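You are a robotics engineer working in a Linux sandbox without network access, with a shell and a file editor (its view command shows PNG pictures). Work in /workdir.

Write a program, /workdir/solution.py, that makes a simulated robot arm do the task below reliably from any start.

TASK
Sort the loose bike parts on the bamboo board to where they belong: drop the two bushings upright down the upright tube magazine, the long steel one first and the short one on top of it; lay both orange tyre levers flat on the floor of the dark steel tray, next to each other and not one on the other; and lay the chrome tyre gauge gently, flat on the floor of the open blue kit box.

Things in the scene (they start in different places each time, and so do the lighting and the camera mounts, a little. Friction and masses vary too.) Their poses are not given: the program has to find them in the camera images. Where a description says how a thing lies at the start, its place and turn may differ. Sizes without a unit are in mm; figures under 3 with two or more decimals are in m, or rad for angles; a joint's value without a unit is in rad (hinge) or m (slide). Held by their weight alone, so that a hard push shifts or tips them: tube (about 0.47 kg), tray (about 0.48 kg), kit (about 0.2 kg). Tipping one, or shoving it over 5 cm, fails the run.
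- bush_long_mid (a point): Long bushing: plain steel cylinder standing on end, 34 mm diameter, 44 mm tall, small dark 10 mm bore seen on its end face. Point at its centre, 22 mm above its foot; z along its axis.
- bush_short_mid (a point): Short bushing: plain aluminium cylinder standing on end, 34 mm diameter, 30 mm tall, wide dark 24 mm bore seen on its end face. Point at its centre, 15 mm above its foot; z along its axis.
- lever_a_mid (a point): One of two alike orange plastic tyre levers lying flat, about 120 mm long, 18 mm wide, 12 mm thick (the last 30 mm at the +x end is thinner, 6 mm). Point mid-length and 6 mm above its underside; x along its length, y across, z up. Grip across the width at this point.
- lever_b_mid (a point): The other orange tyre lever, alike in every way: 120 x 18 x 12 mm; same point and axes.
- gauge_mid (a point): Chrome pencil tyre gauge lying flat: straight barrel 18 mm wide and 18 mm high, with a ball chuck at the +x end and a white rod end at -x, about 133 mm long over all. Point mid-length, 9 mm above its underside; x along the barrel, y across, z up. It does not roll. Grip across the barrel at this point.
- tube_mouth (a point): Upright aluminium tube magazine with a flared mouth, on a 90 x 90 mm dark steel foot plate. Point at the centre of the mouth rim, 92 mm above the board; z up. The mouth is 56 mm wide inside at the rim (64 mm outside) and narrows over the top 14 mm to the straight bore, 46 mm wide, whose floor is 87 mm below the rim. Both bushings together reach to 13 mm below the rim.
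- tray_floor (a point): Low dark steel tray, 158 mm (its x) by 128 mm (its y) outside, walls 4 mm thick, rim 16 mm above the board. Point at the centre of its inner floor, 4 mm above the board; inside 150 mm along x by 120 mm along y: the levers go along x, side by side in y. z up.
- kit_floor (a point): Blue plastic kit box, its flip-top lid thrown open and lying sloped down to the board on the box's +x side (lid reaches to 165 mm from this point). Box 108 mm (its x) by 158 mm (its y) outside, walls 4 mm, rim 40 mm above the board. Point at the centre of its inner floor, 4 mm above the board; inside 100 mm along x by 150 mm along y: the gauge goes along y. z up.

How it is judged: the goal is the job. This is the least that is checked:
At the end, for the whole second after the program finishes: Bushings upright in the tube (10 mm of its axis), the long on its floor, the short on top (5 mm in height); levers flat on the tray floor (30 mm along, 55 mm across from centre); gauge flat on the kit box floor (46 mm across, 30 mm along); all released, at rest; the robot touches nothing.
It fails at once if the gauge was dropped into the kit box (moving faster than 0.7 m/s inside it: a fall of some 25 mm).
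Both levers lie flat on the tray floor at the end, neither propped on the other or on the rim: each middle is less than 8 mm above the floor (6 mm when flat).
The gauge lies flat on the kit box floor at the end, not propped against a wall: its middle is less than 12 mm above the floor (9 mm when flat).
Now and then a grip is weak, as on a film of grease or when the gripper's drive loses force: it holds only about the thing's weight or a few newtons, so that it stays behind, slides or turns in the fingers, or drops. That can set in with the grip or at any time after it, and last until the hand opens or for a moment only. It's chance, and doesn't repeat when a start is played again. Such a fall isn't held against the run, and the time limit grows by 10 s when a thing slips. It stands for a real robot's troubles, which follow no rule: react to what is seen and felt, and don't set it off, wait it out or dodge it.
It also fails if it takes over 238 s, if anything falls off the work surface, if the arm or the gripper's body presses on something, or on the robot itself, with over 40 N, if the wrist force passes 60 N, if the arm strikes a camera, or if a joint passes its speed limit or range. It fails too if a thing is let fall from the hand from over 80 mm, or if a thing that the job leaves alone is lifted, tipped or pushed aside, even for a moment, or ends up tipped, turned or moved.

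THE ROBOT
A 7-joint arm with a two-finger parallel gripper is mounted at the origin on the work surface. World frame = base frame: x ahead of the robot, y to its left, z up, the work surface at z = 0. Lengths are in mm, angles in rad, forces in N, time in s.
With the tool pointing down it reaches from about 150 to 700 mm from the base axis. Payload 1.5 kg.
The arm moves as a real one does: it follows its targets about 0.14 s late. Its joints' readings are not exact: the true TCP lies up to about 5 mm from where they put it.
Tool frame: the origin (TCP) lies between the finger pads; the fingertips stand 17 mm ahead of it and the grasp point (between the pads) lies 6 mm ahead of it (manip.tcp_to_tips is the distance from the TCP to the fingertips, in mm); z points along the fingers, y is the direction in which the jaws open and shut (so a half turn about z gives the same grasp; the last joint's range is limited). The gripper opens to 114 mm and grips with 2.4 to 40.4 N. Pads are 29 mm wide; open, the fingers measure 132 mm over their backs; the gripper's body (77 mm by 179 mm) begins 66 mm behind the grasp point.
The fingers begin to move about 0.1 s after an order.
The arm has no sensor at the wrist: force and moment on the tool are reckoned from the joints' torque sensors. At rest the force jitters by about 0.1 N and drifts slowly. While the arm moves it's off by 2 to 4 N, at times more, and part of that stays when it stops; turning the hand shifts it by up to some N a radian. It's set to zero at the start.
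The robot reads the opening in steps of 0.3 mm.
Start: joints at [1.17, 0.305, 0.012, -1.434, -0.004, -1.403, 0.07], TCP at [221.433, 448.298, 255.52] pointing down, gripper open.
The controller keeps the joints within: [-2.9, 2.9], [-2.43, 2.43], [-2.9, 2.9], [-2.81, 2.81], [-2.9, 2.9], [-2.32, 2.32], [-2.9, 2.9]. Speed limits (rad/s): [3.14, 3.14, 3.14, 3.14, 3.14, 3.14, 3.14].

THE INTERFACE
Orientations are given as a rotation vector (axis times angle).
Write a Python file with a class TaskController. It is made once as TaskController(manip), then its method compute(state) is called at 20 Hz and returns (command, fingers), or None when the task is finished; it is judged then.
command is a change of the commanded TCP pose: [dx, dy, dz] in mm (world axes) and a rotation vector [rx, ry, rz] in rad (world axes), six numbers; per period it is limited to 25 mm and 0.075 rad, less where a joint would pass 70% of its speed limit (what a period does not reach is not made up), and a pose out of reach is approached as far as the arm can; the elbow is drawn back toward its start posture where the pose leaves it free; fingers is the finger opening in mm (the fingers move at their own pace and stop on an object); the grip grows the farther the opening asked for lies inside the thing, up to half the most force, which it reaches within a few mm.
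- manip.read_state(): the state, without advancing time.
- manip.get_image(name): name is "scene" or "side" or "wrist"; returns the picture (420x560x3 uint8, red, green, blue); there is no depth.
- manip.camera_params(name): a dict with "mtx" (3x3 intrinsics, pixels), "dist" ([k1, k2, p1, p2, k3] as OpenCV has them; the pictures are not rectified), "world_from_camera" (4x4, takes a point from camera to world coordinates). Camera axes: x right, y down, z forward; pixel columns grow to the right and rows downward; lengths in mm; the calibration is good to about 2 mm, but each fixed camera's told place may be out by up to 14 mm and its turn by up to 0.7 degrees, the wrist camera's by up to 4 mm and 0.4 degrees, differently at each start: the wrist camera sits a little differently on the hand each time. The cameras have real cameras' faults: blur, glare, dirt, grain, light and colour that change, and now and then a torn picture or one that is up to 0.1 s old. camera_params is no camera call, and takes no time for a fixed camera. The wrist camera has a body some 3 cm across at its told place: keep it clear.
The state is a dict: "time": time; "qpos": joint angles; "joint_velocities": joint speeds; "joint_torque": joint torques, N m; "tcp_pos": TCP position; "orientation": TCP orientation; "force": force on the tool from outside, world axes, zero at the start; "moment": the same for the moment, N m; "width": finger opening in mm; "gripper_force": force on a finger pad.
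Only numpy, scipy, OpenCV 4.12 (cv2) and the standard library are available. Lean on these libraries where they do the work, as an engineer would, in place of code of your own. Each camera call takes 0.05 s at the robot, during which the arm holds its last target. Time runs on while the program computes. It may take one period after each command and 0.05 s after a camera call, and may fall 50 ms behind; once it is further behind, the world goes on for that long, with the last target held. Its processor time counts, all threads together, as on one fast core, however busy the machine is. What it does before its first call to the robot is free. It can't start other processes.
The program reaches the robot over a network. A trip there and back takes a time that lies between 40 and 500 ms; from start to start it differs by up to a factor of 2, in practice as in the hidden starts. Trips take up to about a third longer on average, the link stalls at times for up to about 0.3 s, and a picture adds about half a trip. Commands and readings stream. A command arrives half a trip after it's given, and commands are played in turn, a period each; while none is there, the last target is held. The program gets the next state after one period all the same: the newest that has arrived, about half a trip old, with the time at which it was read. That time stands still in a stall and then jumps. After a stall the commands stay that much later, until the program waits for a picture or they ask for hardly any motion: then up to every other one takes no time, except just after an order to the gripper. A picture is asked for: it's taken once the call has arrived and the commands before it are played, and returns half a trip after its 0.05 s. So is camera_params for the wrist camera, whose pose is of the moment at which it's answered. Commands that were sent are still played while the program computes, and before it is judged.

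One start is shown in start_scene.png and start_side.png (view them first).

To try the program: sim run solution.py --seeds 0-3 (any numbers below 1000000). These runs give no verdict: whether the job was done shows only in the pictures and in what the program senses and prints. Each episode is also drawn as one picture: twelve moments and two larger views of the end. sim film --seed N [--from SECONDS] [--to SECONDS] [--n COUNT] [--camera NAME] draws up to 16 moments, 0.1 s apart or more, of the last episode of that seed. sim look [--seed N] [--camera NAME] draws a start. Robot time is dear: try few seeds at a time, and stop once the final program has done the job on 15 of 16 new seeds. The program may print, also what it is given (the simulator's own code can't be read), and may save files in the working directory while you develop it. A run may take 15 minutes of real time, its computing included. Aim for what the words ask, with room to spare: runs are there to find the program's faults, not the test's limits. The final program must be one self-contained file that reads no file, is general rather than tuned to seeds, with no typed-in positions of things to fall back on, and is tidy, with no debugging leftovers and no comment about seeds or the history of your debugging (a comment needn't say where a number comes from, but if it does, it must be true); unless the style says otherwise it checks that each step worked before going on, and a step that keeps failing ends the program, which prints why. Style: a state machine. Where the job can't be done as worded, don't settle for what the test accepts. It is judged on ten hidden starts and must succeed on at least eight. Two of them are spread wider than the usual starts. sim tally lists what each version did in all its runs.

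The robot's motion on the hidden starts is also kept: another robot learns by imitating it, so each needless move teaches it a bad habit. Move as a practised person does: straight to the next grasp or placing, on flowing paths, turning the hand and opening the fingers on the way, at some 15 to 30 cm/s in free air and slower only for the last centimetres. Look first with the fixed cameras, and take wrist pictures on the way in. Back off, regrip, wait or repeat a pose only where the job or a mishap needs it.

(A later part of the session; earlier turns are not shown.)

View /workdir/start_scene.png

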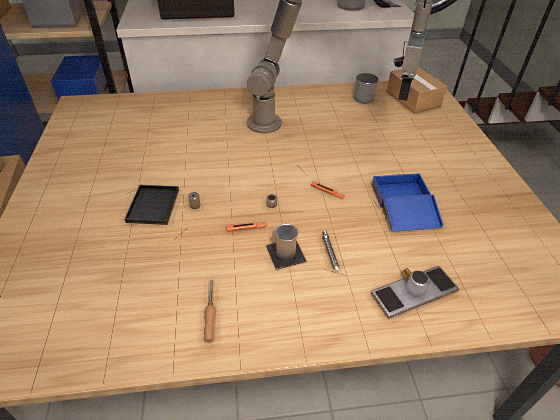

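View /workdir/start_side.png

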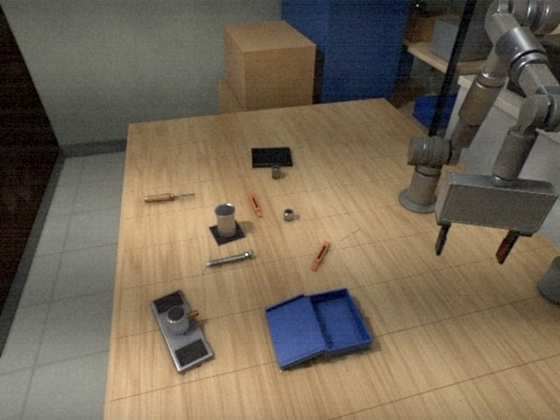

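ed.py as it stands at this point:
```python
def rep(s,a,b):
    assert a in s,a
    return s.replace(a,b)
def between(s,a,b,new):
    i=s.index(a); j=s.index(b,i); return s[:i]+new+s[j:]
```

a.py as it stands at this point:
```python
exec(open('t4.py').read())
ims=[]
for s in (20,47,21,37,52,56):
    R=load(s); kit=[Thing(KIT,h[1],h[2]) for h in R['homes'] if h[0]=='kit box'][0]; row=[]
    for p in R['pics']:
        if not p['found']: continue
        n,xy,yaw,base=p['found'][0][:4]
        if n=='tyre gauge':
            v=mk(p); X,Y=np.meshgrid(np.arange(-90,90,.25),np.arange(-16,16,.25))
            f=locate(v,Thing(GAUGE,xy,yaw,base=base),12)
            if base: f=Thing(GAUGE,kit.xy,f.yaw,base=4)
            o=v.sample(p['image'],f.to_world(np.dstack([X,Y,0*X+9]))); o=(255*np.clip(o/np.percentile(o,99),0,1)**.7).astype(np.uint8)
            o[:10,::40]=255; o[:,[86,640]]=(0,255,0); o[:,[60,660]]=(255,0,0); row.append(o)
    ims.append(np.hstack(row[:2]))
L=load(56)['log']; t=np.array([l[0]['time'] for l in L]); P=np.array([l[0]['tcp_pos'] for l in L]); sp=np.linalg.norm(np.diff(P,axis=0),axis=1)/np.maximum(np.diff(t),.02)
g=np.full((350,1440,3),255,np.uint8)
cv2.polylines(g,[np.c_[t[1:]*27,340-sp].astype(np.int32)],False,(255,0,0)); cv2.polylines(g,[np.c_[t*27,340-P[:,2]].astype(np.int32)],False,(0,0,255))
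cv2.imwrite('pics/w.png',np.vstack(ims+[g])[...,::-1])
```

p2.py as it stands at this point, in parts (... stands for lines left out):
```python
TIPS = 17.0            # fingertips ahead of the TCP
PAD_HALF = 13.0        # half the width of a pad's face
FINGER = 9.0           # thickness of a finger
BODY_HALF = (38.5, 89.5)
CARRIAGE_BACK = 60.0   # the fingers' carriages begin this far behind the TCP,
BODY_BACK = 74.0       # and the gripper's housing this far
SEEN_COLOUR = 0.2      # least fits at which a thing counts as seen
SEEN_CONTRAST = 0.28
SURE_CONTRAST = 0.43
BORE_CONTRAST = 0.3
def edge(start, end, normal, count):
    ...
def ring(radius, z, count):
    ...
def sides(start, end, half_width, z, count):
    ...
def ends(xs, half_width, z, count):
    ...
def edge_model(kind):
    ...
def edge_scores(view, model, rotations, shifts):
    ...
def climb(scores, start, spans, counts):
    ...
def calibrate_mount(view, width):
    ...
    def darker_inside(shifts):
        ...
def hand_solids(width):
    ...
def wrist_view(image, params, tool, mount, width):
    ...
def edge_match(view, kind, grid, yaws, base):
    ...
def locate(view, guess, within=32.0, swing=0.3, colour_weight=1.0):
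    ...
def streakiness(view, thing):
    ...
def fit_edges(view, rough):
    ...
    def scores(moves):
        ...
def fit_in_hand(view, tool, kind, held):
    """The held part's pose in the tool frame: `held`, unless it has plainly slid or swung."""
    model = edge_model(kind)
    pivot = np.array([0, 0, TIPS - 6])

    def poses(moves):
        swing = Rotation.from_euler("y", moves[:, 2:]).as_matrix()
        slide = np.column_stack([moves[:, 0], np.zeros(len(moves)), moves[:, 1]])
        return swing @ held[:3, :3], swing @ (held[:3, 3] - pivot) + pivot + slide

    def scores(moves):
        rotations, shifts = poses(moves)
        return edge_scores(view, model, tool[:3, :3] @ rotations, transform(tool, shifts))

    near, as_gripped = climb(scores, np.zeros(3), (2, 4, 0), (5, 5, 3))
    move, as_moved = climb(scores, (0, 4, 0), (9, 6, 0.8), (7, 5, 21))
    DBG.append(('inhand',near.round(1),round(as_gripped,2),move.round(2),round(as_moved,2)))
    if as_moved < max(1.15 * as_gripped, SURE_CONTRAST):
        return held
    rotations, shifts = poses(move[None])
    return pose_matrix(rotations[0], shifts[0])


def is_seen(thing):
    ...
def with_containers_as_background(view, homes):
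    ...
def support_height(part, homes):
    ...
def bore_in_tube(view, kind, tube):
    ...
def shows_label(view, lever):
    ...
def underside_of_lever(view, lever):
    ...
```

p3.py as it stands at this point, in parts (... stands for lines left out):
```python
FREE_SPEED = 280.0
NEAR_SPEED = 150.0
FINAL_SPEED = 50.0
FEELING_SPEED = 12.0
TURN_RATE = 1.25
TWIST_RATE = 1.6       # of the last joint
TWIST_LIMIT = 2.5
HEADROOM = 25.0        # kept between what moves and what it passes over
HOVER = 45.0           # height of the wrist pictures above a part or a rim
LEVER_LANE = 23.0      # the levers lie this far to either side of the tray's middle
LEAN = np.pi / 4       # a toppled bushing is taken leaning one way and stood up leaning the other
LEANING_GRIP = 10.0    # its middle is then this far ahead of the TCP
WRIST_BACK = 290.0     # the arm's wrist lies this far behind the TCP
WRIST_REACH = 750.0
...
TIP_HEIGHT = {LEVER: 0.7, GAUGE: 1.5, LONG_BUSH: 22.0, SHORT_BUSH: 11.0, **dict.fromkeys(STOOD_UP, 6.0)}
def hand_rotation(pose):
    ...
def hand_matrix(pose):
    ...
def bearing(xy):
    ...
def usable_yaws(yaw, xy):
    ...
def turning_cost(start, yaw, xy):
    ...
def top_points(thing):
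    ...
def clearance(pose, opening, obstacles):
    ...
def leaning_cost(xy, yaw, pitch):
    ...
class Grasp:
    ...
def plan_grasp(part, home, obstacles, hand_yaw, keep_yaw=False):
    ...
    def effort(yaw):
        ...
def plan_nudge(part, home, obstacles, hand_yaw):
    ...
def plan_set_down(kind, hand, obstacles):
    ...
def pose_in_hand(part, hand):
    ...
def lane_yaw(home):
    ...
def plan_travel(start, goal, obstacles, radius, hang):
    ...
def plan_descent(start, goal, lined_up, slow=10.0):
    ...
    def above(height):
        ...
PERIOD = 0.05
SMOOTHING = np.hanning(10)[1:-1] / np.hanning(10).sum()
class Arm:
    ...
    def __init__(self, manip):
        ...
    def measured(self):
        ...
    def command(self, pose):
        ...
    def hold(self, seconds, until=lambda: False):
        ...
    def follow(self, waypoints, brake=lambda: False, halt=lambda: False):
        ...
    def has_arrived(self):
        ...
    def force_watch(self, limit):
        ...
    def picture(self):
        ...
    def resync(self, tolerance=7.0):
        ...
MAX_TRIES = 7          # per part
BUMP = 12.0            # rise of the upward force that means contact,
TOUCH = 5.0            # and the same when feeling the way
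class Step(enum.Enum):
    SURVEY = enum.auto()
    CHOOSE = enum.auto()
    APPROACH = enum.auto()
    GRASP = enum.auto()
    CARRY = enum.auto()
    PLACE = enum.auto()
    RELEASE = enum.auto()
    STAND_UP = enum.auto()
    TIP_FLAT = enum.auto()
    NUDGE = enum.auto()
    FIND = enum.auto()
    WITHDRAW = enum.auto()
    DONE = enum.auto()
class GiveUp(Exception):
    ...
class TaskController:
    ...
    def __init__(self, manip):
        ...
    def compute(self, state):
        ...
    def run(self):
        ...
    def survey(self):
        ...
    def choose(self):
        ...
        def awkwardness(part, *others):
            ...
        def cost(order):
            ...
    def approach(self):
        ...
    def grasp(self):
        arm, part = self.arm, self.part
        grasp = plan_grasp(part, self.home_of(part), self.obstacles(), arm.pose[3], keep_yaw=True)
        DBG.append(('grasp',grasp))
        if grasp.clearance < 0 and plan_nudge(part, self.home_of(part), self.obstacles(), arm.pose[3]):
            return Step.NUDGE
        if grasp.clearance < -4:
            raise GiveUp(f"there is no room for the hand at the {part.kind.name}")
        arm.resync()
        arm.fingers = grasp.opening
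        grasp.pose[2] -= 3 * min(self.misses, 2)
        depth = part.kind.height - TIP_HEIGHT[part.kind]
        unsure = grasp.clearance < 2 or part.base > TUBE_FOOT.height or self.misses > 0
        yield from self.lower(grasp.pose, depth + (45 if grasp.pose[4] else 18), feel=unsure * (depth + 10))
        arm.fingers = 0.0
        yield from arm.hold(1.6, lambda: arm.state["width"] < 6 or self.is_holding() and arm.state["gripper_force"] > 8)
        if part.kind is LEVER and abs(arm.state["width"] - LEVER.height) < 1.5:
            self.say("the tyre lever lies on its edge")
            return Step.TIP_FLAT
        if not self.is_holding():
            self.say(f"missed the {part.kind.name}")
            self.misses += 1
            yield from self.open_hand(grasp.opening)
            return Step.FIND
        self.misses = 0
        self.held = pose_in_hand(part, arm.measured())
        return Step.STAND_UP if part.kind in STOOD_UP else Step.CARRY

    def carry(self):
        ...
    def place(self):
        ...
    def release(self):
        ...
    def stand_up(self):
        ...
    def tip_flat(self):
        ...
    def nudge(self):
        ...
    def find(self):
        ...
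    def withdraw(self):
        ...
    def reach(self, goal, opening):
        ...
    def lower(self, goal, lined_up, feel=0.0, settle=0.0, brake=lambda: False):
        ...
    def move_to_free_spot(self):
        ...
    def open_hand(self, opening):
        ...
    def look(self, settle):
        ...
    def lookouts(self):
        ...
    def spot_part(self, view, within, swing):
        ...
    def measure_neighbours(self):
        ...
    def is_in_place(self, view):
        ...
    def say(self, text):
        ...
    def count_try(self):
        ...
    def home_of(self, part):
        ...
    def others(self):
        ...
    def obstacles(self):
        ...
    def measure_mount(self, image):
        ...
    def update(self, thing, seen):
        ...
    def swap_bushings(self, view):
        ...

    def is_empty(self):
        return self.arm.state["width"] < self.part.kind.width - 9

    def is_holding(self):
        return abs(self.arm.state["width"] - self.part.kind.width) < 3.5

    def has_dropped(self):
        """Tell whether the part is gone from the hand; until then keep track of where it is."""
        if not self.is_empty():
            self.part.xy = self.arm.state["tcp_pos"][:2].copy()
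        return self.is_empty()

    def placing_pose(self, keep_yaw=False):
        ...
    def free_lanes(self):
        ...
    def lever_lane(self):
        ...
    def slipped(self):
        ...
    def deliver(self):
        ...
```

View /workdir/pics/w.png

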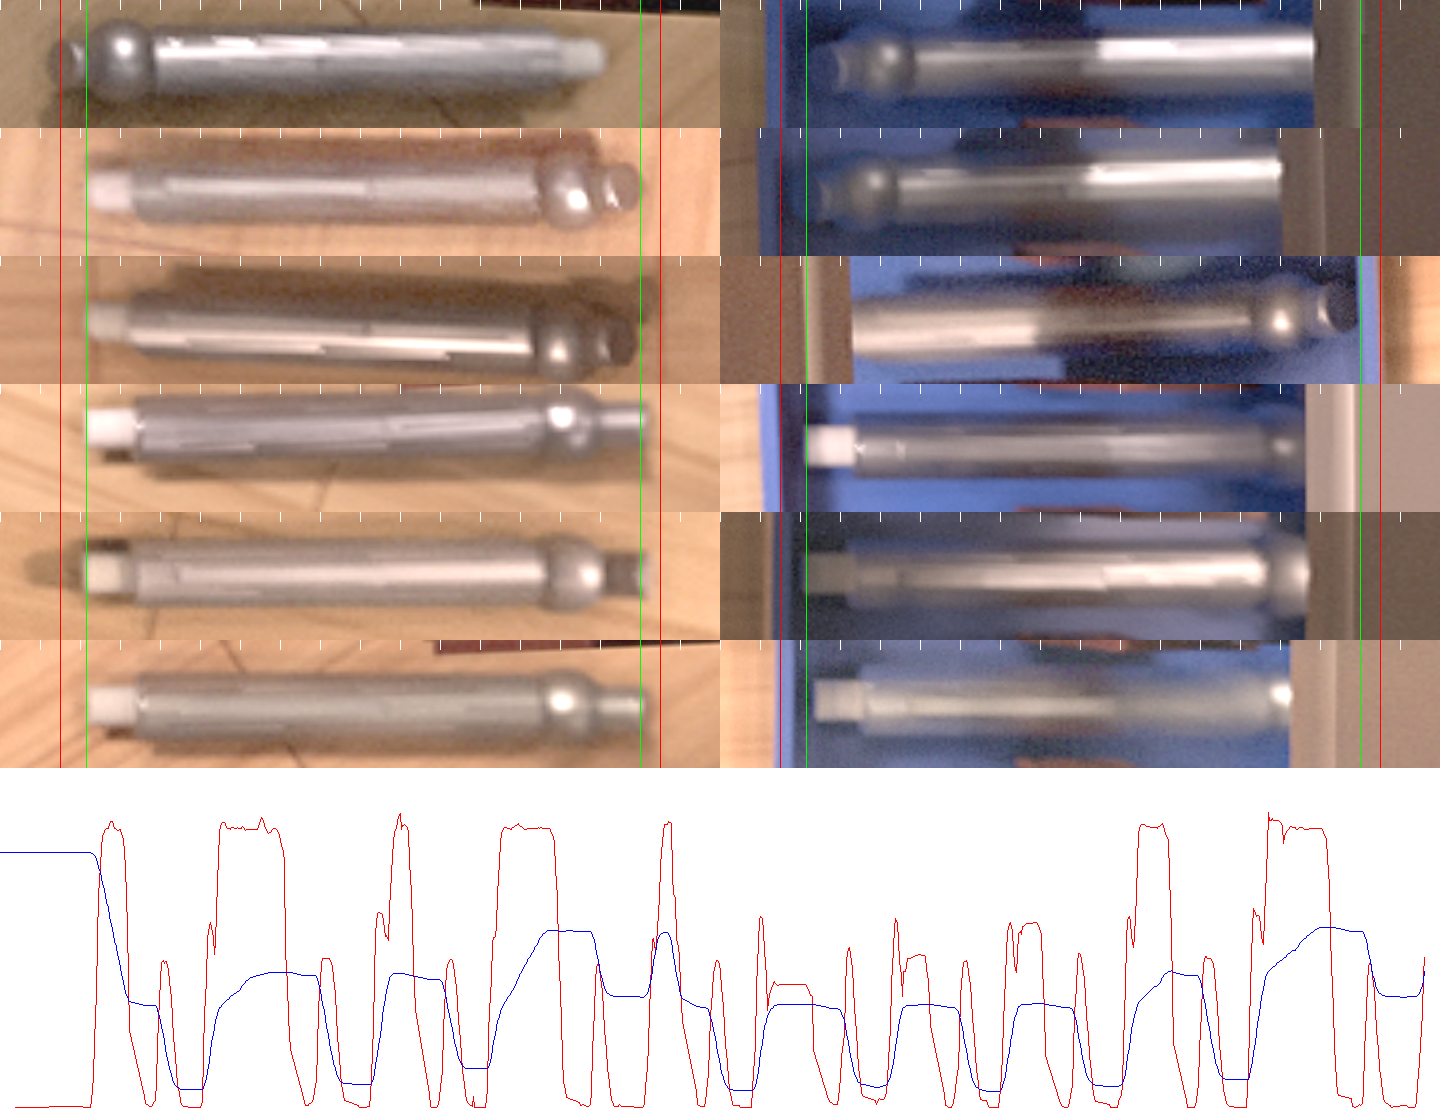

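```bash
cd /workdir; python3 - <<'E'
from ed import *
t=open('p2.py').read()
t=between(t,"    near, as_gripped = climb","    rotations, shifts = poses(move[None])",'''    near, as_gripped = climb(scores, np.zeros(3), (4, 4, 0), (7, 5, 3))
    move, as_moved = climb(scores, (0, 4, 0), (9, 6, 0.8), (7, 5, 21))
    DBG.append(('inhand',near.round(1),round(as_gripped,2),move.round(2),round(as_moved,2)))
    if as_moved < max(1.15 * as_gripped, SURE_CONTRAST):
        # A rod's front end lies right under the camera, so even a small shift along it shows well.
        move = near * (kind in RODS and as_gripped > SURE_CONTRAST, 0, 0)
''')
t=rep(t,'''"""The held part's pose in the tool frame: `held`, unless it has plainly slid or swung."""''','''"""The held part's pose in the tool frame; it may have slid or swung from where it was `held`."""''')
open('p2.py','w').write(t)
s=open('p3.py').read()
s=rep(s,'''        yield from arm.hold(1.6, lambda: arm.state["width"] < 6 or self.is_holding() and arm.state["gripper_force"] > 8)
        if part.kind is LEVER and abs(arm.state["width"] - LEVER.height) < 1.5:
''','''        yield from arm.hold(1.6, self.has_closed)
        if self.is_holding_edgewise():
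''')
s=rep(s,"    def has_dropped(",'''    def is_holding_edgewise(self):
        return self.part.kind is LEVER and abs(self.arm.state["width"] - LEVER.height) < 1.5

    def has_closed(self):
        squeezing = self.arm.state["gripper_force"] > 2
        return self.is_empty() or (squeezing and (self.is_holding() or self.is_holding_edgewise()))

    def has_dropped(''')
open('p3.py','w').write(s)
E
cat > build.sh <<'E'
cat p1.py p2.py p3.py | grep -v DBG | python3 -c "import sys,re; print(re.sub(r'\n{4,}','\n\n\n',sys.stdin.read()).rstrip())" > solution.py
E
sh build.sh; awk 'length>120{print FILENAME": "FNR}' solution.py; wc -l solution.py; python3 -m pyflakes solution.py
cat > a.py <<'E'
exec(open('t4.py').read())
for s in (0,1,3,10,17,20,47,21,37,52,56,'e9','e13'):
    for p in load(s)['pics']:
        if not p['found']: continue
        n,xy,yaw,base=p['found'][0][:4]
        if n=='tyre gauge' and not base:
            v=mk(p); f=locate(v,Thing(GAUGE,xy,yaw),36); g=fit_edges(v,replace(f,yaw=f.yaw+np.pi)); print(s,round(p['t']),round(f.score,2),round(f.contrast,3),round(g.contrast,3),f.to_local(g.xy))
E
python3 a.py; sed -n '/^# -* planning/,$p' solution.py | head -420
```

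```bash
cd /workdir; sed -n '/^# -* planning/,$p' solution.py | tail -n +421
```

```text
solution.py: 390
solution.py: 392
1481 solution.py
0 28 0.81 0.459 0.451 [ 2.5 -4.3]
1 23 0.71 0.418 0.394 [2.  0.2]
3 41 0.86 0.472 0.467 [ 0.7 -0.2]
10 33 0.78 0.407 0.397 [ 0.4 -0.6]
17 27 0.82 0.411 0.391 [ 1.6 -0.2]
17 30 0.83 0.406 0.407 [ 5.2 -0. ]
17 32 0.84 0.395 0.386 [-0.   0.6]
20 5 0.81 0.46 0.43 [ 1.1 -0.2]
47 30 0.67 0.404 0.39 [1.4 0.2]
21 23 0.74 0.435 0.426 [ 1.6 -0.4]
37 6 0.75 0.454 0.43 [ 2.3 -1.7]
52 5 0.79 0.426 0.401 [ 1.8 -0.6]
56 5 0.77 0.429 0.406 [ 2.7 -0.2]
e9 28 0.83 0.366 0.344 [2.7 0.9]
e9 33 0.1 0.295 0.282 [ 4.3 -0.7]
e9 37 0.81 0.388 0.384 [0.9 0.2]
e13 5 0.81 0.428 0.393 [ 1.8 -1.3]
e13 11 0.1 0.325 0.324 [ 9.  -0.4]
e13 13 0.81 0.399 0.392 [2.  0.4]
# -------------------------------------------------------------------------------- planning
# A hand pose is [x, y, z, yaw, pitch, roll]; with no pitch and roll the tool points down.

FREE_SPEED = 280.0
NEAR_SPEED = 150.0
FINAL_SPEED = 50.0
FEELING_SPEED = 12.0
TURN_RATE = 1.25
TWIST_RATE = 1.6       # of the last joint
TWIST_LIMIT = 2.5
HEADROOM = 25.0        # kept between what moves and what it passes over
HOVER = 45.0           # height of the wrist pictures above a part or a rim
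LEVER_LANE = 23.0      # the levers lie this far to either side of the tray's middle
LEAN = np.pi / 4       # a toppled bushing is taken leaning one way and stood up leaning the other
LEANING_GRIP = 10.0    # its middle is then this far ahead of the TCP
WRIST_BACK = 290.0     # the arm's wrist lies this far behind the TCP
WRIST_REACH = 750.0
# Height of the fingertips above a gripped part's underside
TIP_HEIGHT = {LEVER: 0.7, GAUGE: 1.5, LONG_BUSH: 22.0, SHORT_BUSH: 11.0, **dict.fromkeys(STOOD_UP, 6.0)}


def hand_rotation(pose):
    return Rotation.from_euler("ZYX", pose[3:] + (0, 0, np.pi))


def hand_matrix(pose):
    return pose_matrix(hand_rotation(pose).as_matrix(), pose[:3])


def bearing(xy):
    return np.arctan2(xy[1], xy[0])


def usable_yaws(yaw, xy):
    """The hand's yaws along a line at xy that the last joint can reach."""
    twist = wrap(yaw - bearing(xy), np.pi)
    return [bearing(xy) + t for t in (twist - np.pi, twist, twist + np.pi) if abs(t) < TWIST_LIMIT]


def turning_cost(start, yaw, xy):
    return abs(yaw - start) + 0.25 * (yaw - bearing(xy)) ** 2


def top_points(thing):
    """Points over a thing's upper edges: what a hand coming from above can hit."""
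    kind = thing.kind
    if kind.round:
        parts = [ring(kind.width / 2, kind.height, 24)]
    else:
        x, y = kind.length / 2, kind.width / 2
        parts = [sides(-x, x, y, kind.height, 17), ends((-x, x), y, kind.height, int(y / 5) + 2)]
    if kind is TUBE:
        parts += [ring(27, 60, 16), ring(27, 30, 16), ring(50, TUBE_FOOT.height - 3, 32)]
    if kind is KIT:
        parts += [ends((x,), kind.width / 2, z, 12)
                  for x, z in np.linspace((kind.length / 2 + WALL, 48), (LID_REACH, 12), 9)]
    return thing.to_world(np.vstack(parts)[:, :3])


def clearance(pose, opening, obstacles):
    """Least distance from the obstacle points to the hand and its camera on their way down to a pose."""
    fingers, carriages = opening / 2 + FINGER, opening / 2 + 45
    boxes = np.array([((-15, -fingers, -CARRIAGE_BACK), (15, fingers, TIPS)),
                      ((-18, -carriages, -BODY_BACK), (18, carriages, -CARRIAGE_BACK)),
                      ((-BODY_HALF[0], -BODY_HALF[1], -250), (*BODY_HALF, -BODY_BACK)),
                      ((0, -45, -200), (105, 5, -120))])
    if pose[4]:
        obstacles = np.vstack([obstacles - (0, 0, above) for above in (0, 30, 60)])
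    local = (obstacles - pose[:3]) @ hand_rotation(pose).as_matrix()
    outside = np.maximum(boxes[:, :1] - local, local - boxes[:, 1:])
    distance = np.linalg.norm(outside.clip(0), axis=2) + outside.max(axis=2).clip(max=0)
    return float(distance.min(initial=100))


def leaning_cost(xy, yaw, pitch):
    """Leaning outward is limited by the reach; leaning inward straightens the wrist, which is clumsy."""
    lean = WRIST_BACK * np.sin(pitch) * turn(yaw)[:, 0]
    if pitch and np.linalg.norm(xy + lean) > WRIST_REACH:
        return np.inf
    return 0.015 * max(0, -lean @ xy / np.linalg.norm(xy))


@dataclass
class Grasp:
    pose: np.ndarray
    opening: float
    awkwardness: float     # 0 for a plain grasp with room all round
    clearance: float


def plan_grasp(part, home, obstacles, hand_yaw, keep_yaw=False):
    """The grasp with room for the hand that takes the least turning, there and on to the part's home."""
    kind = part.kind
    obstacles = obstacles[np.linalg.norm(obstacles[:, :2] - part.xy, axis=1) < (260 if kind in STOOD_UP else 140)]
    if kind.round:
        yaws = [yaw for yaw in hand_yaw + np.arange(-20, 21) * np.pi / 15 if abs(yaw - bearing(part.xy)) < 2.0]
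    else:
        yaws = usable_yaws(part.yaw, part.xy)
    shifts = (0, -10, 10, -22, 22, -36, 36) if kind in RODS else (0, -5, 5)
    if kind in STOOD_UP:    # (pitch, roll, cost); an upright hand can only move it to a roomier spot
        tilts = ((LEAN, 0, 0), (-LEAN, 0, 0), (0, 0, 14))
    else:
        tilts = ((0, 0, 0), (0, 0.08, 3), (0, -0.08, 3))

    def effort(yaw):
        cost = turning_cost(hand_yaw, yaw, part.xy) + 8 * keep_yaw * abs(yaw - hand_yaw)
        if kind in RODS:
            cost += min(turning_cost(yaw, end, home.xy) for end in usable_yaws(lane_yaw(home), home.xy))
        return cost

    options = []
    for yaw, (pitch, roll, tilt_cost) in itertools.product(yaws, tilts):
        cost = effort(yaw) + leaning_cost(part.xy, yaw, pitch)
        for shift, gap in itertools.product((0,) if pitch else shifts, (22, 13, 8)):
            fuss = tilt_cost + 8 * abs(shift) / shifts[-1] + 0.025 * (22 - gap) ** 2
            options.append((cost + fuss, fuss, (yaw, pitch, roll), shift, kind.width + gap))
    best, best_cost = None, np.inf
    for cost, fuss, angles, shift, opening in sorted(options):
        if cost >= best_cost:
            break
        height, ahead = (kind.height / 2, LEANING_GRIP) if angles[1] else (TIP_HEIGHT[kind], TIPS)
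        pose = np.array([*part.xy, part.base + height, *angles])
        pose[:3] -= hand_rotation(pose).apply((shift, 0, ahead))
        room = clearance(pose, opening, obstacles)
        cramped = 0.16 * max(0, 12 - room) ** 2 + 5 * max(0, 2 - room)
        if cost + cramped < best_cost:
            best, best_cost = Grasp(pose, opening, fuss + cramped, room), cost + cramped
    return best


def plan_nudge(part, home, obstacles, hand_yaw):
    """The shortest push along a hemmed-in part that frees it: (hand's start, hand's end, part's shift) or None."""
    yaw = min(usable_yaws(part.yaw, part.xy), key=lambda yaw: abs(yaw - hand_yaw))
    run_up = 8
    for distance, sign, offset in itertools.product((30, 50, 75, 100, 125), (-1, 1), (0, -4, 4)):
        along, across = (sign * turn(part.yaw)).T
        behind = part.xy - (part.kind.length / 2 + 15 + run_up) * along + offset * across
        poses = [np.array([*(behind + travel * along), part.base + TIPS + 3, yaw, 0, 0])
                 for travel in np.linspace(0, distance + run_up, 8)]
        moved = replace(part, xy=part.xy + distance * along)
        ahead = part.xy + np.linspace(part.kind.length / 2, part.kind.length / 2 + distance, 12)[:, None] * along
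        if (min(clearance(pose, 0, obstacles) for pose in poses) > 2
                and cdist(ahead, obstacles[:, :2]).min() > part.kind.width / 2 - 2
                and max(np.linalg.norm(behind), np.linalg.norm(moved.xy)) < WORK_RADII[1]
                and plan_grasp(moved, home, obstacles, yaw).clearance > 3):
            return poses[0], poses[-1], distance * along
    return None


def plan_set_down(kind, hand, obstacles):
    """The nearest roomy pose in which to stand up a toppled bushing, or to lay it for a leaning grasp."""
    spots = Grid.around(hand[:2], 400, 25).points().reshape(-1, 2)
    radius = np.linalg.norm(spots, axis=1)
    spots = spots[(radius > 330) & (radius < 620) & (np.abs(bearing(spots.T)) < 1.0)]
    spots = spots[(cdist(spots, obstacles[:, :2]) - 0.5 * obstacles[:, 2]).min(axis=1) > max(65, kind.length / 2 + 25)]
    pitch = -LEAN * np.round(hand[4] / LEAN)
    height, ahead = (kind.length / 2, LEANING_GRIP) if pitch else (TIP_HEIGHT[kind], TIPS)
    for spot in sorted(spots, key=lambda spot: np.linalg.norm(spot - hand[:2])):
        for yaw in sorted(bearing(spot) + np.array([-0.5, 0.5]) * np.pi, key=lambda yaw: abs(yaw - hand[3])):
            pose = np.array([*spot, height + 1, yaw, pitch, 0])
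            pose[:3] -= hand_rotation(pose).apply((0, 0, ahead))
            if clearance(pose, kind.width + 26, obstacles) > 20:
                return pose
    return None


def pose_in_hand(part, hand):
    """A gripped part's pose in the tool frame; the jaws have centred and squared it."""
    position = transform(np.linalg.inv(hand_matrix(hand)), part.to_world((0, 0, 0))) * (1, 0, 1)
    reverse = part.kind in RODS and abs(wrap(part.yaw - hand[3])) > np.pi / 2
    return pose_matrix(np.diag((-1.0, 1, -1) if reverse else (1.0, -1, -1)), position)


def lane_yaw(home):
    """The direction in which long parts lie in the tray or the kit box."""
    return home.yaw + np.pi / 2 * (home.kind is KIT)


def plan_travel(start, goal, obstacles, radius, hang):
    """Waypoints (pose, speed) of the taut path over the obstacles to the goal, raised if it must be.

    The fingers and their load take up `radius` around the tool axis and reach `hang` below the TCP.
    """
    if max(abs(start[4]), abs(goal[4])) > 0.4:    # a leaning hand brings its body and camera low
        radius = 200
    share = np.linspace(0, 1, 41)
    line = start + share[:, None] * (goal - start)
    line[1:-1, :2] *= np.maximum(1, 260 / np.linalg.norm(line[1:-1, :2], axis=1))[:, None]
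    distance = cdist(line[:, :2], obstacles[:, :2])
    below_load = np.where(distance < radius + 20, obstacles[:, 2], 0).max(axis=1)
    below_body = np.where(distance < np.hypot(*BODY_HALF) + 20, obstacles[:, 2], 0).max(axis=1)
    need = np.maximum(np.maximum(below_load + hang, below_body + CARRIAGE_BACK) + HEADROOM, line[:, 2])
    hull = ConvexHull(np.vstack([np.column_stack([share, need]), (0, -1), (1, -1)]))
    corners = np.sort(hull.vertices)[:-2]
    line[:, 2] = np.interp(share, share[corners], need[corners])
    lift = start + (0, 0, min(8, line[0, 2] - start[2]), 0, 0, 0)
    speeds = np.interp(np.linalg.norm(line[:, :3] - line[-1, :3], axis=1), (0, 40), (NEAR_SPEED, FREE_SPEED))
    return [(lift, 2 * FINAL_SPEED), (line[0], 1.3 * NEAR_SPEED), *zip(line[1:], speeds[1:])]


def plan_descent(start, goal, lined_up, slow=10.0):
    """Waypoints down to the goal: over it from `lined_up` above, and slowly for the last `slow`."""
    def above(height):
        return goal + (0, 0, np.clip(start[2] - goal[2], 0, height), 0, 0, 0)

    return [(above(max(lined_up, slow)), NEAR_SPEED), (above(slow), NEAR_SPEED), (goal, FINAL_SPEED)]


# ------------------------------------------------------------------------------------- arm

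PERIOD = 0.05
SMOOTHING = np.hanning(10)[1:-1] / np.hanning(10).sum()


class Arm:
    """The commanded pose and opening.  Motions are generators of one command per period."""

    def __init__(self, manip):
        self.manip = manip
        self.state = manip.read_state()
        self.fingers = self.state["width"]
        self.pose = self.measured()

    def measured(self):
        position = self.state["tcp_pos"]
        upright = Rotation.from_rotvec(self.state["orientation"]) * Rotation.from_euler("x", np.pi)
        yaw, pitch, roll = upright.as_euler("ZYX")
        return np.array([*position, bearing(position) + wrap(yaw - bearing(position)), pitch, roll])

    def command(self, pose):
        spin = (hand_rotation(pose) * hand_rotation(self.pose).inv()).as_rotvec()
        change = np.concatenate([pose[:3] - self.pose[:3], spin])
        self.pose = pose
        return change, self.fingers

    def hold(self, seconds, until=lambda: False):
        """Stay put; tells whether `until` came true in the time."""
        for _ in range(round(seconds / PERIOD)):
            if until():
                return True
            yield self.command(self.pose)
        return until()

    def follow(self, waypoints, brake=lambda: False, halt=lambda: False):
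        """Flow through the waypoints; tells whether the last was reached.

        `brake` ends the motion smoothly, `halt` ends it at once.
        """
        poses, times = [self.pose], [0.0]
        for pose, speed in waypoints:
            change = pose - poses[-1]
            twist = change[3] - (bearing(pose) - bearing(poses[-1]))
            turning = max(np.linalg.norm(change[3:] * (1, 1.8, 1.8)) / TURN_RATE, abs(twist) / TWIST_RATE)
            times.append(times[-1] + max(np.linalg.norm(change[:3]) / speed, turning * (1 + abs(pose[4])), 1e-6))
            poses.append(pose)
        ticks = PERIOD * np.arange(1, np.ceil(times[-1] / PERIOD) + len(SMOOTHING))
        targets = collections.deque(np.column_stack([np.interp(ticks, times, axis) for axis in np.transpose(poses)]))
        recent = collections.deque([self.pose] * len(SMOOTHING), len(SMOOTHING))
        braking = False
        while targets:
            if halt():
                return False
            if not braking and brake():
                braking, targets = True, collections.deque([recent[-1]] * (len(SMOOTHING) - 1))
            recent.append(targets.popleft())
            yield self.command(SMOOTHING @ np.array(recent))
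        return not braking

    def has_arrived(self):
        return np.linalg.norm(self.state["tcp_pos"] - self.pose[:3]) < 2.5

    def force_watch(self, limit):
        """A test of whether the upward force on the tool has risen by the limit since now."""
        unloaded = self.state["force"][2]
        return lambda: self.state["force"][2] - unloaded > limit

    def picture(self):
        """A wrist picture and the tool pose at which it was taken."""
        image = self.manip.get_image("wrist")
        self.state = self.manip.read_state()
        return image, hand_matrix(self.measured())

    def resync(self, tolerance=7.0):
        """Once at rest, take up any plain difference between the commanded pose and the read one."""
        self.state = self.manip.read_state()
        error = self.measured() - self.pose
        if np.linalg.norm(error[:3]) > tolerance or np.linalg.norm(error[3:]) > 0.04:
            self.pose = self.measured()


# --------------------------------------------------------------------------- state machine

MAX_TRIES = 7          # per part
BUMP = 12.0            # rise of the upward force that means contact,
TOUCH = 5.0            # and the same when feeling the way


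class Step(enum.Enum):
    SURVEY = enum.auto()
    CHOOSE = enum.auto()
    APPROACH = enum.auto()
    GRASP = enum.auto()
    CARRY = enum.auto()
    PLACE = enum.auto()
    RELEASE = enum.auto()
    STAND_UP = enum.auto()
    TIP_FLAT = enum.auto()
    NUDGE = enum.auto()
    FIND = enum.auto()
    WITHDRAW = enum.auto()
    DONE = enum.auto()


class GiveUp(Exception):
    """A step keeps failing."""


class TaskController:
    """Each step is a generator that yields commands and returns the next step."""

    def __init__(self, manip):
        self.manip = manip
        self.arm = Arm(manip)
        self.fixed_cameras = {}    # name: parameters, made to agree with each other
        self.wrist_camera = None
        self.mount = None          # the wrist camera's told pose in the tool frame
        self.mount_shifts = []     # measurements of how far it is from there
        self.homes = {}            # kind: container
        self.loose = []
        self.delivered = []
        self.clutter = None        # points on things that are no part of the job
        self.part = None           # the one being dealt with
        self.held = None           # its pose in the tool frame
        self.view = None           # the wrist view in which it was last measured
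        self.misses = 0            # grasps in a row that have closed on nothing
        self.tries = collections.Counter()
        self.commands = self.run()

    def compute(self, state):
        self.arm.state = state
        return next(self.commands, None)

    def run(self):
        handlers = {Step.SURVEY: self.survey, Step.CHOOSE: self.choose, Step.APPROACH: self.approach,
                    Step.GRASP: self.grasp, Step.CARRY: self.carry, Step.PLACE: self.place,
                    Step.RELEASE: self.release, Step.STAND_UP: self.stand_up, Step.TIP_FLAT: self.tip_flat,
                    Step.NUDGE: self.nudge, Step.FIND: self.find, Step.WITHDRAW: self.withdraw}
        step = Step.SURVEY
        try:
            while step is not Step.DONE:
                step = yield from handlers[step]()
            self.say("all parts are sorted")
        except GiveUp as reason:
            self.say(f"giving up in step {step.name}: {reason}")

    # Steps

    def survey(self):
        self.wrist_camera = self.manip.camera_params("wrist")
        self.mount = np.linalg.inv(hand_matrix(self.arm.measured())) @ self.wrist_camera["world_from_camera"]
        self.measure_mount(self.arm.picture()[0])
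        yield self.arm.command(self.arm.pose - (0, 0, 0.5, 0, 0, 0))    # it settles on this during the survey
        for last_try in (False, False, True):
            told = {name: self.manip.camera_params(name) for name in ("scene", "side")}
            views = [board_view(self.manip.get_image(name), params) for name, params in told.items()]
            things = survey(views)
            # A part that stays unclear is left for the wrist camera to find.
            missing = [thing.kind.name for thing in things
                       if thing.score < SEEN_COLOUR and not (last_try and thing.kind in HOME)]
            if not missing:
                self.fixed_cameras = {name: {**told[name], "world_from_camera": view.pose}
                                      for name, view in zip(told, views)}
                self.homes = {thing.kind: thing for thing in things if thing.kind not in HOME}
                self.loose = [thing for thing in things if thing.kind in HOME]
                self.clutter = find_clutter(views)
                self.arm.resync(0.0)
                return Step.CHOOSE
            yield from self.arm.hold(0.2)
        raise GiveUp("the fixed cameras do not show the " + ", ".join(missing))

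    def choose(self):
        """Take the first part of the shortest round in which no part is in the way of an earlier one."""
        yield from ()
        if not self.loose:
            return Step.WITHDRAW
        fixed = np.vstack([top_points(home) for home in self.homes.values()])

        def awkwardness(part, *others):
            obstacles = np.vstack([fixed, *map(top_points, others)])
            return plan_grasp(part, self.home_of(part), obstacles, bearing(part.xy)).awkwardness

        hindrance = {(part, other): awkwardness(part, other) - awkwardness(part)
                     for part, other in itertools.permutations(self.loose, 2)
                     if np.linalg.norm(part.xy - other.xy) < 120}

        def cost(order):
            total, at = -400.0 * (order[0] is self.part), self.arm.pose[:2]    # rather finish what was begun
            for index, part in enumerate(order):
                later = order[index + 1:]
                if part.identity is SHORT_BUSH and any(other.identity is LONG_BUSH for other in later):
                    return np.inf
                total += np.linalg.norm(part.xy - at) + 60 * sum(hindrance.get((part, other), 0) for other in later)
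                at = self.home_of(part).xy
            return total

        self.part = min(itertools.permutations(self.loose), key=cost)[0]
        return Step.APPROACH

    def approach(self):
        """Go to just above the part and measure it with the wrist camera."""
        part = self.part
        self.count_try()
        grasp = plan_grasp(part, self.home_of(part), self.obstacles(), self.arm.pose[3])
        hover = np.array([*part.xy, part.base + part.kind.height + HOVER + TIPS, grasp.pose[3], 0, 0])
        yield from self.reach(hover, part.kind.width + 26)
        for second_look in (False, True):
            self.view = yield from self.look(0.2 if self.tries[part] == 1 else 0.4)
            if self.swap_bushings(self.view):
                return Step.CHOOSE
            seen = self.spot_part(self.view, 36, 0.3)
```

```text
            if seen:
                rolling = seen.kind in STOOD_UP and np.linalg.norm(seen.xy - part.xy) > 3
                self.update(part, seen)
                if not rolling:
                    self.measure_neighbours()
                    return Step.GRASP
                if second_look:
                    yield from self.arm.hold(1.0)
        self.say(f"the {part.kind.name} is not where it was expected")
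        return Step.FIND

    def grasp(self):
        arm, part = self.arm, self.part
        grasp = plan_grasp(part, self.home_of(part), self.obstacles(), arm.pose[3], keep_yaw=True)
        if grasp.clearance < 0 and plan_nudge(part, self.home_of(part), self.obstacles(), arm.pose[3]):
            return Step.NUDGE
        if grasp.clearance < -4:
            raise GiveUp(f"there is no room for the hand at the {part.kind.name}")
        arm.resync()
        arm.fingers = grasp.opening
        grasp.pose[2] -= 3 * min(self.misses, 2)
        depth = part.kind.height - TIP_HEIGHT[part.kind]
        unsure = grasp.clearance < 2 or part.base > TUBE_FOOT.height or self.misses > 0
        yield from self.lower(grasp.pose, depth + (45 if grasp.pose[4] else 18), feel=unsure * (depth + 10))
        arm.fingers = 0.0
        yield from arm.hold(1.6, self.has_closed)
        if self.is_holding_edgewise():
            self.say("the tyre lever lies on its edge")
            return Step.TIP_FLAT
        if not self.is_holding():
            self.say(f"missed the {part.kind.name}")
            self.misses += 1
            yield from self.open_hand(grasp.opening)
            return Step.FIND
        self.misses = 0
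        self.held = pose_in_hand(part, arm.measured())
        return Step.STAND_UP if part.kind in STOOD_UP else Step.CARRY

    def carry(self):
        """Bring the part to just above its home, and measure the home and the part in the hand."""
        arm, part, home = self.arm, self.part, self.home_of(self.part)
        hang = TIPS + TIP_HEIGHT[part.kind]
        hover = self.placing_pose()
        hover[2] = home.kind.height + hang + (HEADROOM + 10 if home.kind is TUBE else HOVER)
        radius = part.kind.length / 2 + abs(self.held[0, 3]) + 15
        yield from arm.follow(plan_travel(arm.pose, hover, self.obstacles(), radius, hang), brake=self.has_dropped)
        for _ in range(4):
            if self.has_dropped():
                return self.slipped()
            view = yield from self.look(0.4 if home.kind is TUBE else 0.25)
            tool = hand_matrix(arm.measured())
            self.held = fit_in_hand(view, tool, part.kind, self.held)
            view.hide([transform(tool @ self.held, solid) for solid in Thing(part.kind, np.zeros(2)).solids()], 4)
            seen = locate(view, home, 45)
            arm.resync()
            if is_seen(seen) and not self.has_dropped():
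                self.update(home, seen)
                return Step.PLACE
        raise GiveUp(f"the wrist camera does not show the {home.kind.name}")

    def place(self):
        part, home = self.part, self.home_of(self.part)
        goal = self.placing_pose(keep_yaw=True)
        if home.kind is TUBE:
            yield from self.lower(goal, TIP_HEIGHT[part.kind] + 14, settle=0.1, brake=self.has_dropped)
            yield from self.arm.hold(0.6, self.arm.has_arrived)
        else:
            yield from self.lower(goal, home.kind.height + 14, brake=self.has_dropped)
        if self.has_dropped():
            return self.slipped()
        if self.arm.pose[2] > goal[2] + 7:
            self.say(f"the {part.kind.name} met something on its way into the {home.kind.name}")
            self.count_try()
            return Step.CARRY
        return Step.RELEASE

    def release(self):
        """Let go, and check in a picture from the same spot that the part is in its place."""
        arm, part = self.arm, self.part
        pose = hand_matrix(arm.pose) @ self.held
        part.xy, part.yaw = pose[:2, 3], bearing(pose[:, 0])
        arm.fingers = part.kind.width + (26 if part.kind.round else 14)
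        for settle in (0.45 if part.kind.round else 0.3, 0.2):
            view = yield from self.look(settle)
            if self.is_in_place(view):
                return self.deliver()
        self.say(f"the {part.kind.name} does not show in its place")
        return Step.FIND

    def stand_up(self):
        """Tip a toppled bushing upright in the hand and set it on the board."""
        part = self.part
        if not (yield from self.move_to_free_spot()):
            return self.slipped()
        yield from self.open_hand(part.kind.width + 26)
        if abs(self.arm.pose[4]) > LEAN / 2:
            part.kind = part.identity
        return Step.APPROACH

    def tip_flat(self):
        """Push a lever that is on its edge over onto its underside with a fingertip."""
        arm, part = self.arm, self.part
        side = underside_of_lever(self.view, part) * np.sign(np.cos(part.yaw - arm.pose[3]))
        cramped = cdist(top_points(part)[:, :2], self.obstacles()[:, :2]).min() < 45
        if cramped and not (yield from self.move_to_free_spot()):
            return self.slipped()
        yield from self.open_hand(40)
        across = np.array([*(side * turn(arm.pose[3])[:, 1]), 0, 0, 0, 0])
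        part.xy = arm.pose[:2] + 15 * across[:2]
        # The pad rises as it pushes, or its friction would hold the lever down.
        yield from arm.follow([(arm.pose + 6 * across, FINAL_SPEED),
                               (arm.pose + 30 * across + (0, 0, 21, 0, 0, 0), FINAL_SPEED)])
        return Step.APPROACH

    def nudge(self):
        """Push a hemmed-in part into the open with the closed fingers."""
        arm, part = self.arm, self.part
        start, end, shift = plan_nudge(part, self.home_of(part), self.obstacles(), arm.pose[3])
        self.say(f"the {part.kind.name} is hemmed in")
        yield from self.reach(start, 1.0)
        yield from arm.hold(1.0, lambda: arm.state["width"] < 3)
        yield from self.lower(start, 45, feel=15)
        yield from arm.follow([(end, FINAL_SPEED)])
        part.xy = part.xy + shift
        return Step.APPROACH

    def find(self):
        """Look for a part that got away, from one lookout after another."""
        arm, part = self.arm, self.part
        for lookout in self.lookouts():
            if lookout is not None:
                yaw = bearing(lookout) + np.clip(arm.pose[3] - bearing(lookout), -2.0, 2.0)
                yield from self.reach(np.array([*lookout, yaw, 0, 0]), part.kind.width + 26)
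            view = yield from self.look(0.3)
            seen = self.spot_part(view, 170, np.pi / 2)
            near_home = np.linalg.norm((seen or part).xy - self.home_of(part).xy) < 70
            if seen:
                self.update(part, seen)
            if near_home and (part.kind is not LEVER or shows_label(view, part)) and self.is_in_place(view):
                return self.deliver()
            if seen:
                self.say(f"found the {part.kind.name}")
                return Step.CHOOSE
        raise GiveUp(f"the {part.kind.name} cannot be found")

    def withdraw(self):
        yield from self.arm.follow([(self.arm.pose + (0, 0, 55, 0, 0, 0), NEAR_SPEED)])
        return Step.DONE

    # Moves that the steps share

    def reach(self, goal, opening):
        """Travel with an empty hand, setting the fingers once they have risen clear."""
        arm = self.arm
        waypoints = plan_travel(arm.pose, goal, np.vstack([self.obstacles(), top_points(self.part)]),
                                opening / 2 + FINGER + 5, TIPS)
        clear = waypoints[1][0][2] - HEADROOM
        for change, _ in arm.follow(waypoints):
            if arm.pose[2] >= clear:
                arm.fingers = opening
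            yield change, arm.fingers

    def lower(self, goal, lined_up, feel=0.0, settle=0.0, brake=lambda: False):
        """Descend to the goal, feeling the way over the last `feel`, and give way to what is touched."""
        arm = self.arm
        waypoints = plan_descent(arm.pose, goal + (0, 0, feel, 0, 0, 0), lined_up - feel)
        touched = arm.force_watch(BUMP)
        if (yield from arm.follow(waypoints, brake, touched)) and feel:
            yield from arm.hold(0.4, touched)
            if not touched():
                touched = arm.force_watch(TOUCH)
                yield from arm.follow([(goal, FEELING_SPEED)], brake, touched)
        if (yield from arm.hold(0.3 if feel else settle, touched)):
            pressed = np.clip(arm.state["tcp_pos"][2] + 1 - arm.pose[2], 0, 45)
            for _ in range(3):
                yield arm.command(arm.pose + (0, 0, pressed / 3, 0, 0, 0))
            yield from arm.hold(0.2)

    def move_to_free_spot(self):
        """Bring the held part down on a roomy spot of the board; tells whether it stayed in the hand."""
        arm, part = self.arm, self.part
        goal = plan_set_down(part.kind, arm.pose, self.obstacles())
        if goal is None:
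            raise GiveUp(f"there is no room to set down the {part.kind.name}")
        path = plan_travel(arm.pose, goal, self.obstacles(), part.kind.length / 2 + 20, TIPS + 20)
        yield from arm.follow(path, brake=self.has_dropped)
        if goal[4]:    # a leaning hand may have fallen behind its commands
            yield from arm.hold(0.9, self.has_dropped)
            arm.resync(4.5)
        if not self.has_dropped():
            yield from self.lower(goal, 30, settle=0.2, brake=self.has_dropped)
        if self.has_dropped():
            return False
        part.xy = transform(hand_matrix(arm.pose), (0, 0, LEANING_GRIP))[:2]
        part.yaw, part.base = arm.pose[3], 0.0
        return True

    def open_hand(self, opening):
        self.arm.fingers = opening
        yield from self.arm.hold(1.5, lambda: self.arm.state["width"] > opening - 3)

    def look(self, settle):
        """A wrist view in which the other parts are hidden."""
        yield from self.arm.hold(settle)
        image, tool = self.arm.picture()
        width = self.arm.state["width"]
        if len(self.mount_shifts) < 3 and abs(width - self.arm.fingers) < 0.5 and width > 40:
            self.measure_mount(image)
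        mount = self.mount.copy()
        if self.mount_shifts:
            mount[:3, 3] += np.median(self.mount_shifts, axis=0)
        view = wrist_view(image, self.wrist_camera, tool, mount, width)
        view.hide([solid for thing in self.others() if thing in self.loose or thing.kind in RODS
                   for solid in thing.solids()], 0)
        return view

    # Finding and checking

    def lookouts(self):
        """Where to look for a lost part: here (None), where it was last, and where the fixed cameras say."""
        arm, part, tube = self.arm, self.part, self.homes[TUBE]
        height = 165.0
        last = part.xy.copy()
        if arm.pose[2] > 60 and (last - arm.pose[:2]) @ turn(arm.pose[3])[:, 0] > -50:
            arm.fingers = part.kind.width + 26
            yield None
        yield (*last, height)
        if HOME[part.kind] is TUBE and 25 < np.linalg.norm(last - tube.xy) < 90:
            yield (*tube.xy, height)
        known = [solid for thing in [*self.homes.values(), *self.others()] for solid in thing.solids()]
        views = [board_view(self.manip.get_image(name), params, known) for name, params in self.fixed_cameras.items()]
        for _ in range(3):
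            sightings = search(views, TOPPLED.get(part.kind, part.kind), 9)
            yield (*merge(sightings).xy, height)
            for view, seen in zip(views, sightings):
                view.hide(seen.solids(), 12)
        for home in self.homes.values():
            yield (*home.xy, height)

    def spot_part(self, view, within, swing):
        """The part as the view shows it near where it was, or None.  It may have toppled or lie on something."""
        part = self.part
        kinds = [part.identity]
        if self.tries[part] > 1 or within > 100:
            view = with_containers_as_background(view, self.homes)
            kinds += [TOPPLED[kinds[0]]] if kinds[0].round else []
        sightings = []
        for kind in kinds:
            seen = locate(view, replace(part, kind=kind), within, swing if kind is part.kind else np.pi / 2)
            base = support_height(seen, self.homes)
            if base != seen.base or within > 100:
                seen = locate(view, replace(seen, base=base), 16, 0.15)
            if is_seen(seen):
                if kind.round and seen.contrast > SURE_CONTRAST:
                    return seen
                sightings.append(seen)
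        return max(sightings, key=lambda seen: seen.contrast + 0.05 * (seen.kind in STOOD_UP), default=None)

    def measure_neighbours(self):
        """Measure, in the picture of the part, the containers that stand close enough to hinder the hand."""
        for home in self.homes.values():
            if cdist([self.part.xy], top_points(home)[:, :2]).min() < (95 if home.kind is TUBE else 45):
                seen = locate(self.view, home, 14, 0.15)
                if seen.contrast > SURE_CONTRAST:
                    self.update(home, seen)

    def is_in_place(self, view):
        """Tell whether the view shows the part lying as it should in its home."""
        part, home = self.part, self.home_of(self.part)
        if home.kind is TUBE:
            return bore_in_tube(view, part.identity, home) > BORE_CONTRAST
        seen = locate(view, replace(part, base=WALL), 12, 0.15, colour_weight=0.3)
        corners = seen.corners_in(home)
        inside = (np.abs(corners) < np.array([home.kind.length, home.kind.width]) / 2).all()
        aligned = abs(wrap(seen.yaw - lane_yaw(home), np.pi)) < 0.35
        tool = pose_matrix(hand_rotation(np.array([0, 0, 0, seen.yaw, 0, 0])).as_matrix(), seen.to_world((0, 0, TIPS)))
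        flat = abs(fit_in_hand(view, tool, part.kind, np.linalg.inv(tool) @ seen.pose())[2, 0]) < 0.08
        if not (seen.contrast > SEEN_CONTRAST and inside and aligned and flat):
            return False
        if part.kind is LEVER and not any(((low < corners[:, 1]) & (corners[:, 1] < high)).all()
                                          for low, high in self.free_lanes()):
            return False
        self.update(part, seen)
        return True

    # Bookkeeping

    def say(self, text):
        print(f"[{self.arm.state['time']:5.1f} s] {text}")

    def count_try(self):
        self.tries[self.part] += 1
        if self.tries[self.part] > MAX_TRIES:
            raise GiveUp(f"the {self.part.kind.name} is not in its place after {MAX_TRIES} tries")

    def home_of(self, part):
        return self.homes[HOME[part.kind]]

    def others(self):
        return [thing for thing in self.loose + self.delivered if thing is not self.part]

    def obstacles(self):
        return np.vstack([self.clutter, *map(top_points, [*self.homes.values(), *self.others()])])

    def measure_mount(self, image):
        shift, contrast = calibrate_mount(View(image, self.wrist_camera, self.mount), self.arm.state["width"])
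        if contrast > 0.3:
            self.mount_shifts.append(shift)

    def update(self, thing, seen):
        """Take over a wrist measurement; it also tells how far out the survey is near that place."""
        if not thing.contrast:
            error = seen.xy - thing.xy
            for other in [*self.homes.values(), *self.loose]:
                if other is not thing and not other.contrast:
                    other.xy = other.xy + 0.7 * np.exp(-np.linalg.norm(other.xy - thing.xy) / 700) * error
        vars(thing).update(vars(seen))

    def swap_bushings(self, view):
        """Put right a mix-up of the two bushings that shows from close by; tells if there was one."""
        part = self.part
        twin = next((thing for thing in self.loose if thing.kind is SHORT_BUSH), None)
        if part.kind is not LONG_BUSH or twin is None or part.contrast:
            return False
        as_long, as_short = (locate(view, replace(part, kind=kind), 36) for kind in BUSHINGS)
        if not is_seen(as_short) or as_short.contrast < max(SURE_CONTRAST, 1.15 * as_long.contrast):
            return False
        self.update(part, as_short)
        twin.kind = LONG_BUSH
        self.say("the bushings were mixed up")
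        return True

    def is_empty(self):
        return self.arm.state["width"] < self.part.kind.width - 9

    def is_holding(self):
        return abs(self.arm.state["width"] - self.part.kind.width) < 3.5

    def is_holding_edgewise(self):
        return self.part.kind is LEVER and abs(self.arm.state["width"] - LEVER.height) < 1.5

    def has_closed(self):
        squeezing = self.arm.state["gripper_force"] > 2
        return self.is_empty() or (squeezing and (self.is_holding() or self.is_holding_edgewise()))

    def has_dropped(self):
        """Tell whether the part is gone from the hand; until then keep track of where it is."""
        if not self.is_empty():
            self.part.xy = self.arm.state["tcp_pos"][:2].copy()
        return self.is_empty()

    def placing_pose(self, keep_yaw=False):
        """The hand pose at which to let go of the held part."""
        kind, home, hand_yaw = self.part.kind, self.home_of(self.part), self.arm.pose[3]
        if kind in BUSHINGS:
            yaw = hand_yaw if keep_yaw else bearing(home.xy) + np.clip(hand_yaw - bearing(home.xy), -1.5, 1.5)
            spot = home.to_world((0, 0, 0))
        else:
            yaw = min(usable_yaws(lane_yaw(home), home.xy), key=lambda end: turning_cost(hand_yaw, end, home.xy))
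            if keep_yaw:
                yaw = hand_yaw + wrap(yaw - hand_yaw, np.pi)
            spot = home.to_world((0, self.lever_lane() if kind is LEVER else 0, WALL + 1.5))
        up = self.held[:3, 2]
        pose = np.array([*spot, yaw, np.clip(-np.arctan2(up[0], -up[2]), -0.55, 0.55), 0])
        rotation = hand_rotation(pose)
        pose[:3] -= rotation.apply(self.held[:3, 3])
        lowest_tip = rotation.apply([(-15, 0, TIPS), (15, 0, TIPS)])[:, 2].min()
        pose[2] = max(pose[2], (TUBE.height + 2.5 if kind in BUSHINGS else WALL + 1.5) - lowest_tip)
        return pose

    def free_lanes(self):
        """The spans across the tray in which the next lever may lie."""
        tray, wall = self.homes[TRAY], TRAY.width / 2
        first = next((thing for thing in self.delivered if thing.kind is LEVER), None)
        if first is None:
            return [(0, wall), (-wall, 0)]
        across = first.corners_in(tray)[:, 1]
        return [(-wall, across.min()) if across.mean() > 0 else (across.max(), wall)]

    def lever_lane(self):
        return np.copysign(LEVER_LANE, sum(self.free_lanes()[0]))

    def slipped(self):
        self.say(f"the {self.part.kind.name} slipped out of the fingers")
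        self.part.base = 0.0
        return Step.FIND

    def deliver(self):
        self.part.kind = self.part.identity
        if self.part.kind.round:
            self.part.xy = self.homes[TUBE].xy
        self.loose.remove(self.part)
        self.delivered.append(self.part)
        self.say(f"the {self.part.kind.name} is in the {HOME[self.part.kind].name}")
        return Step.CHOOSE
```

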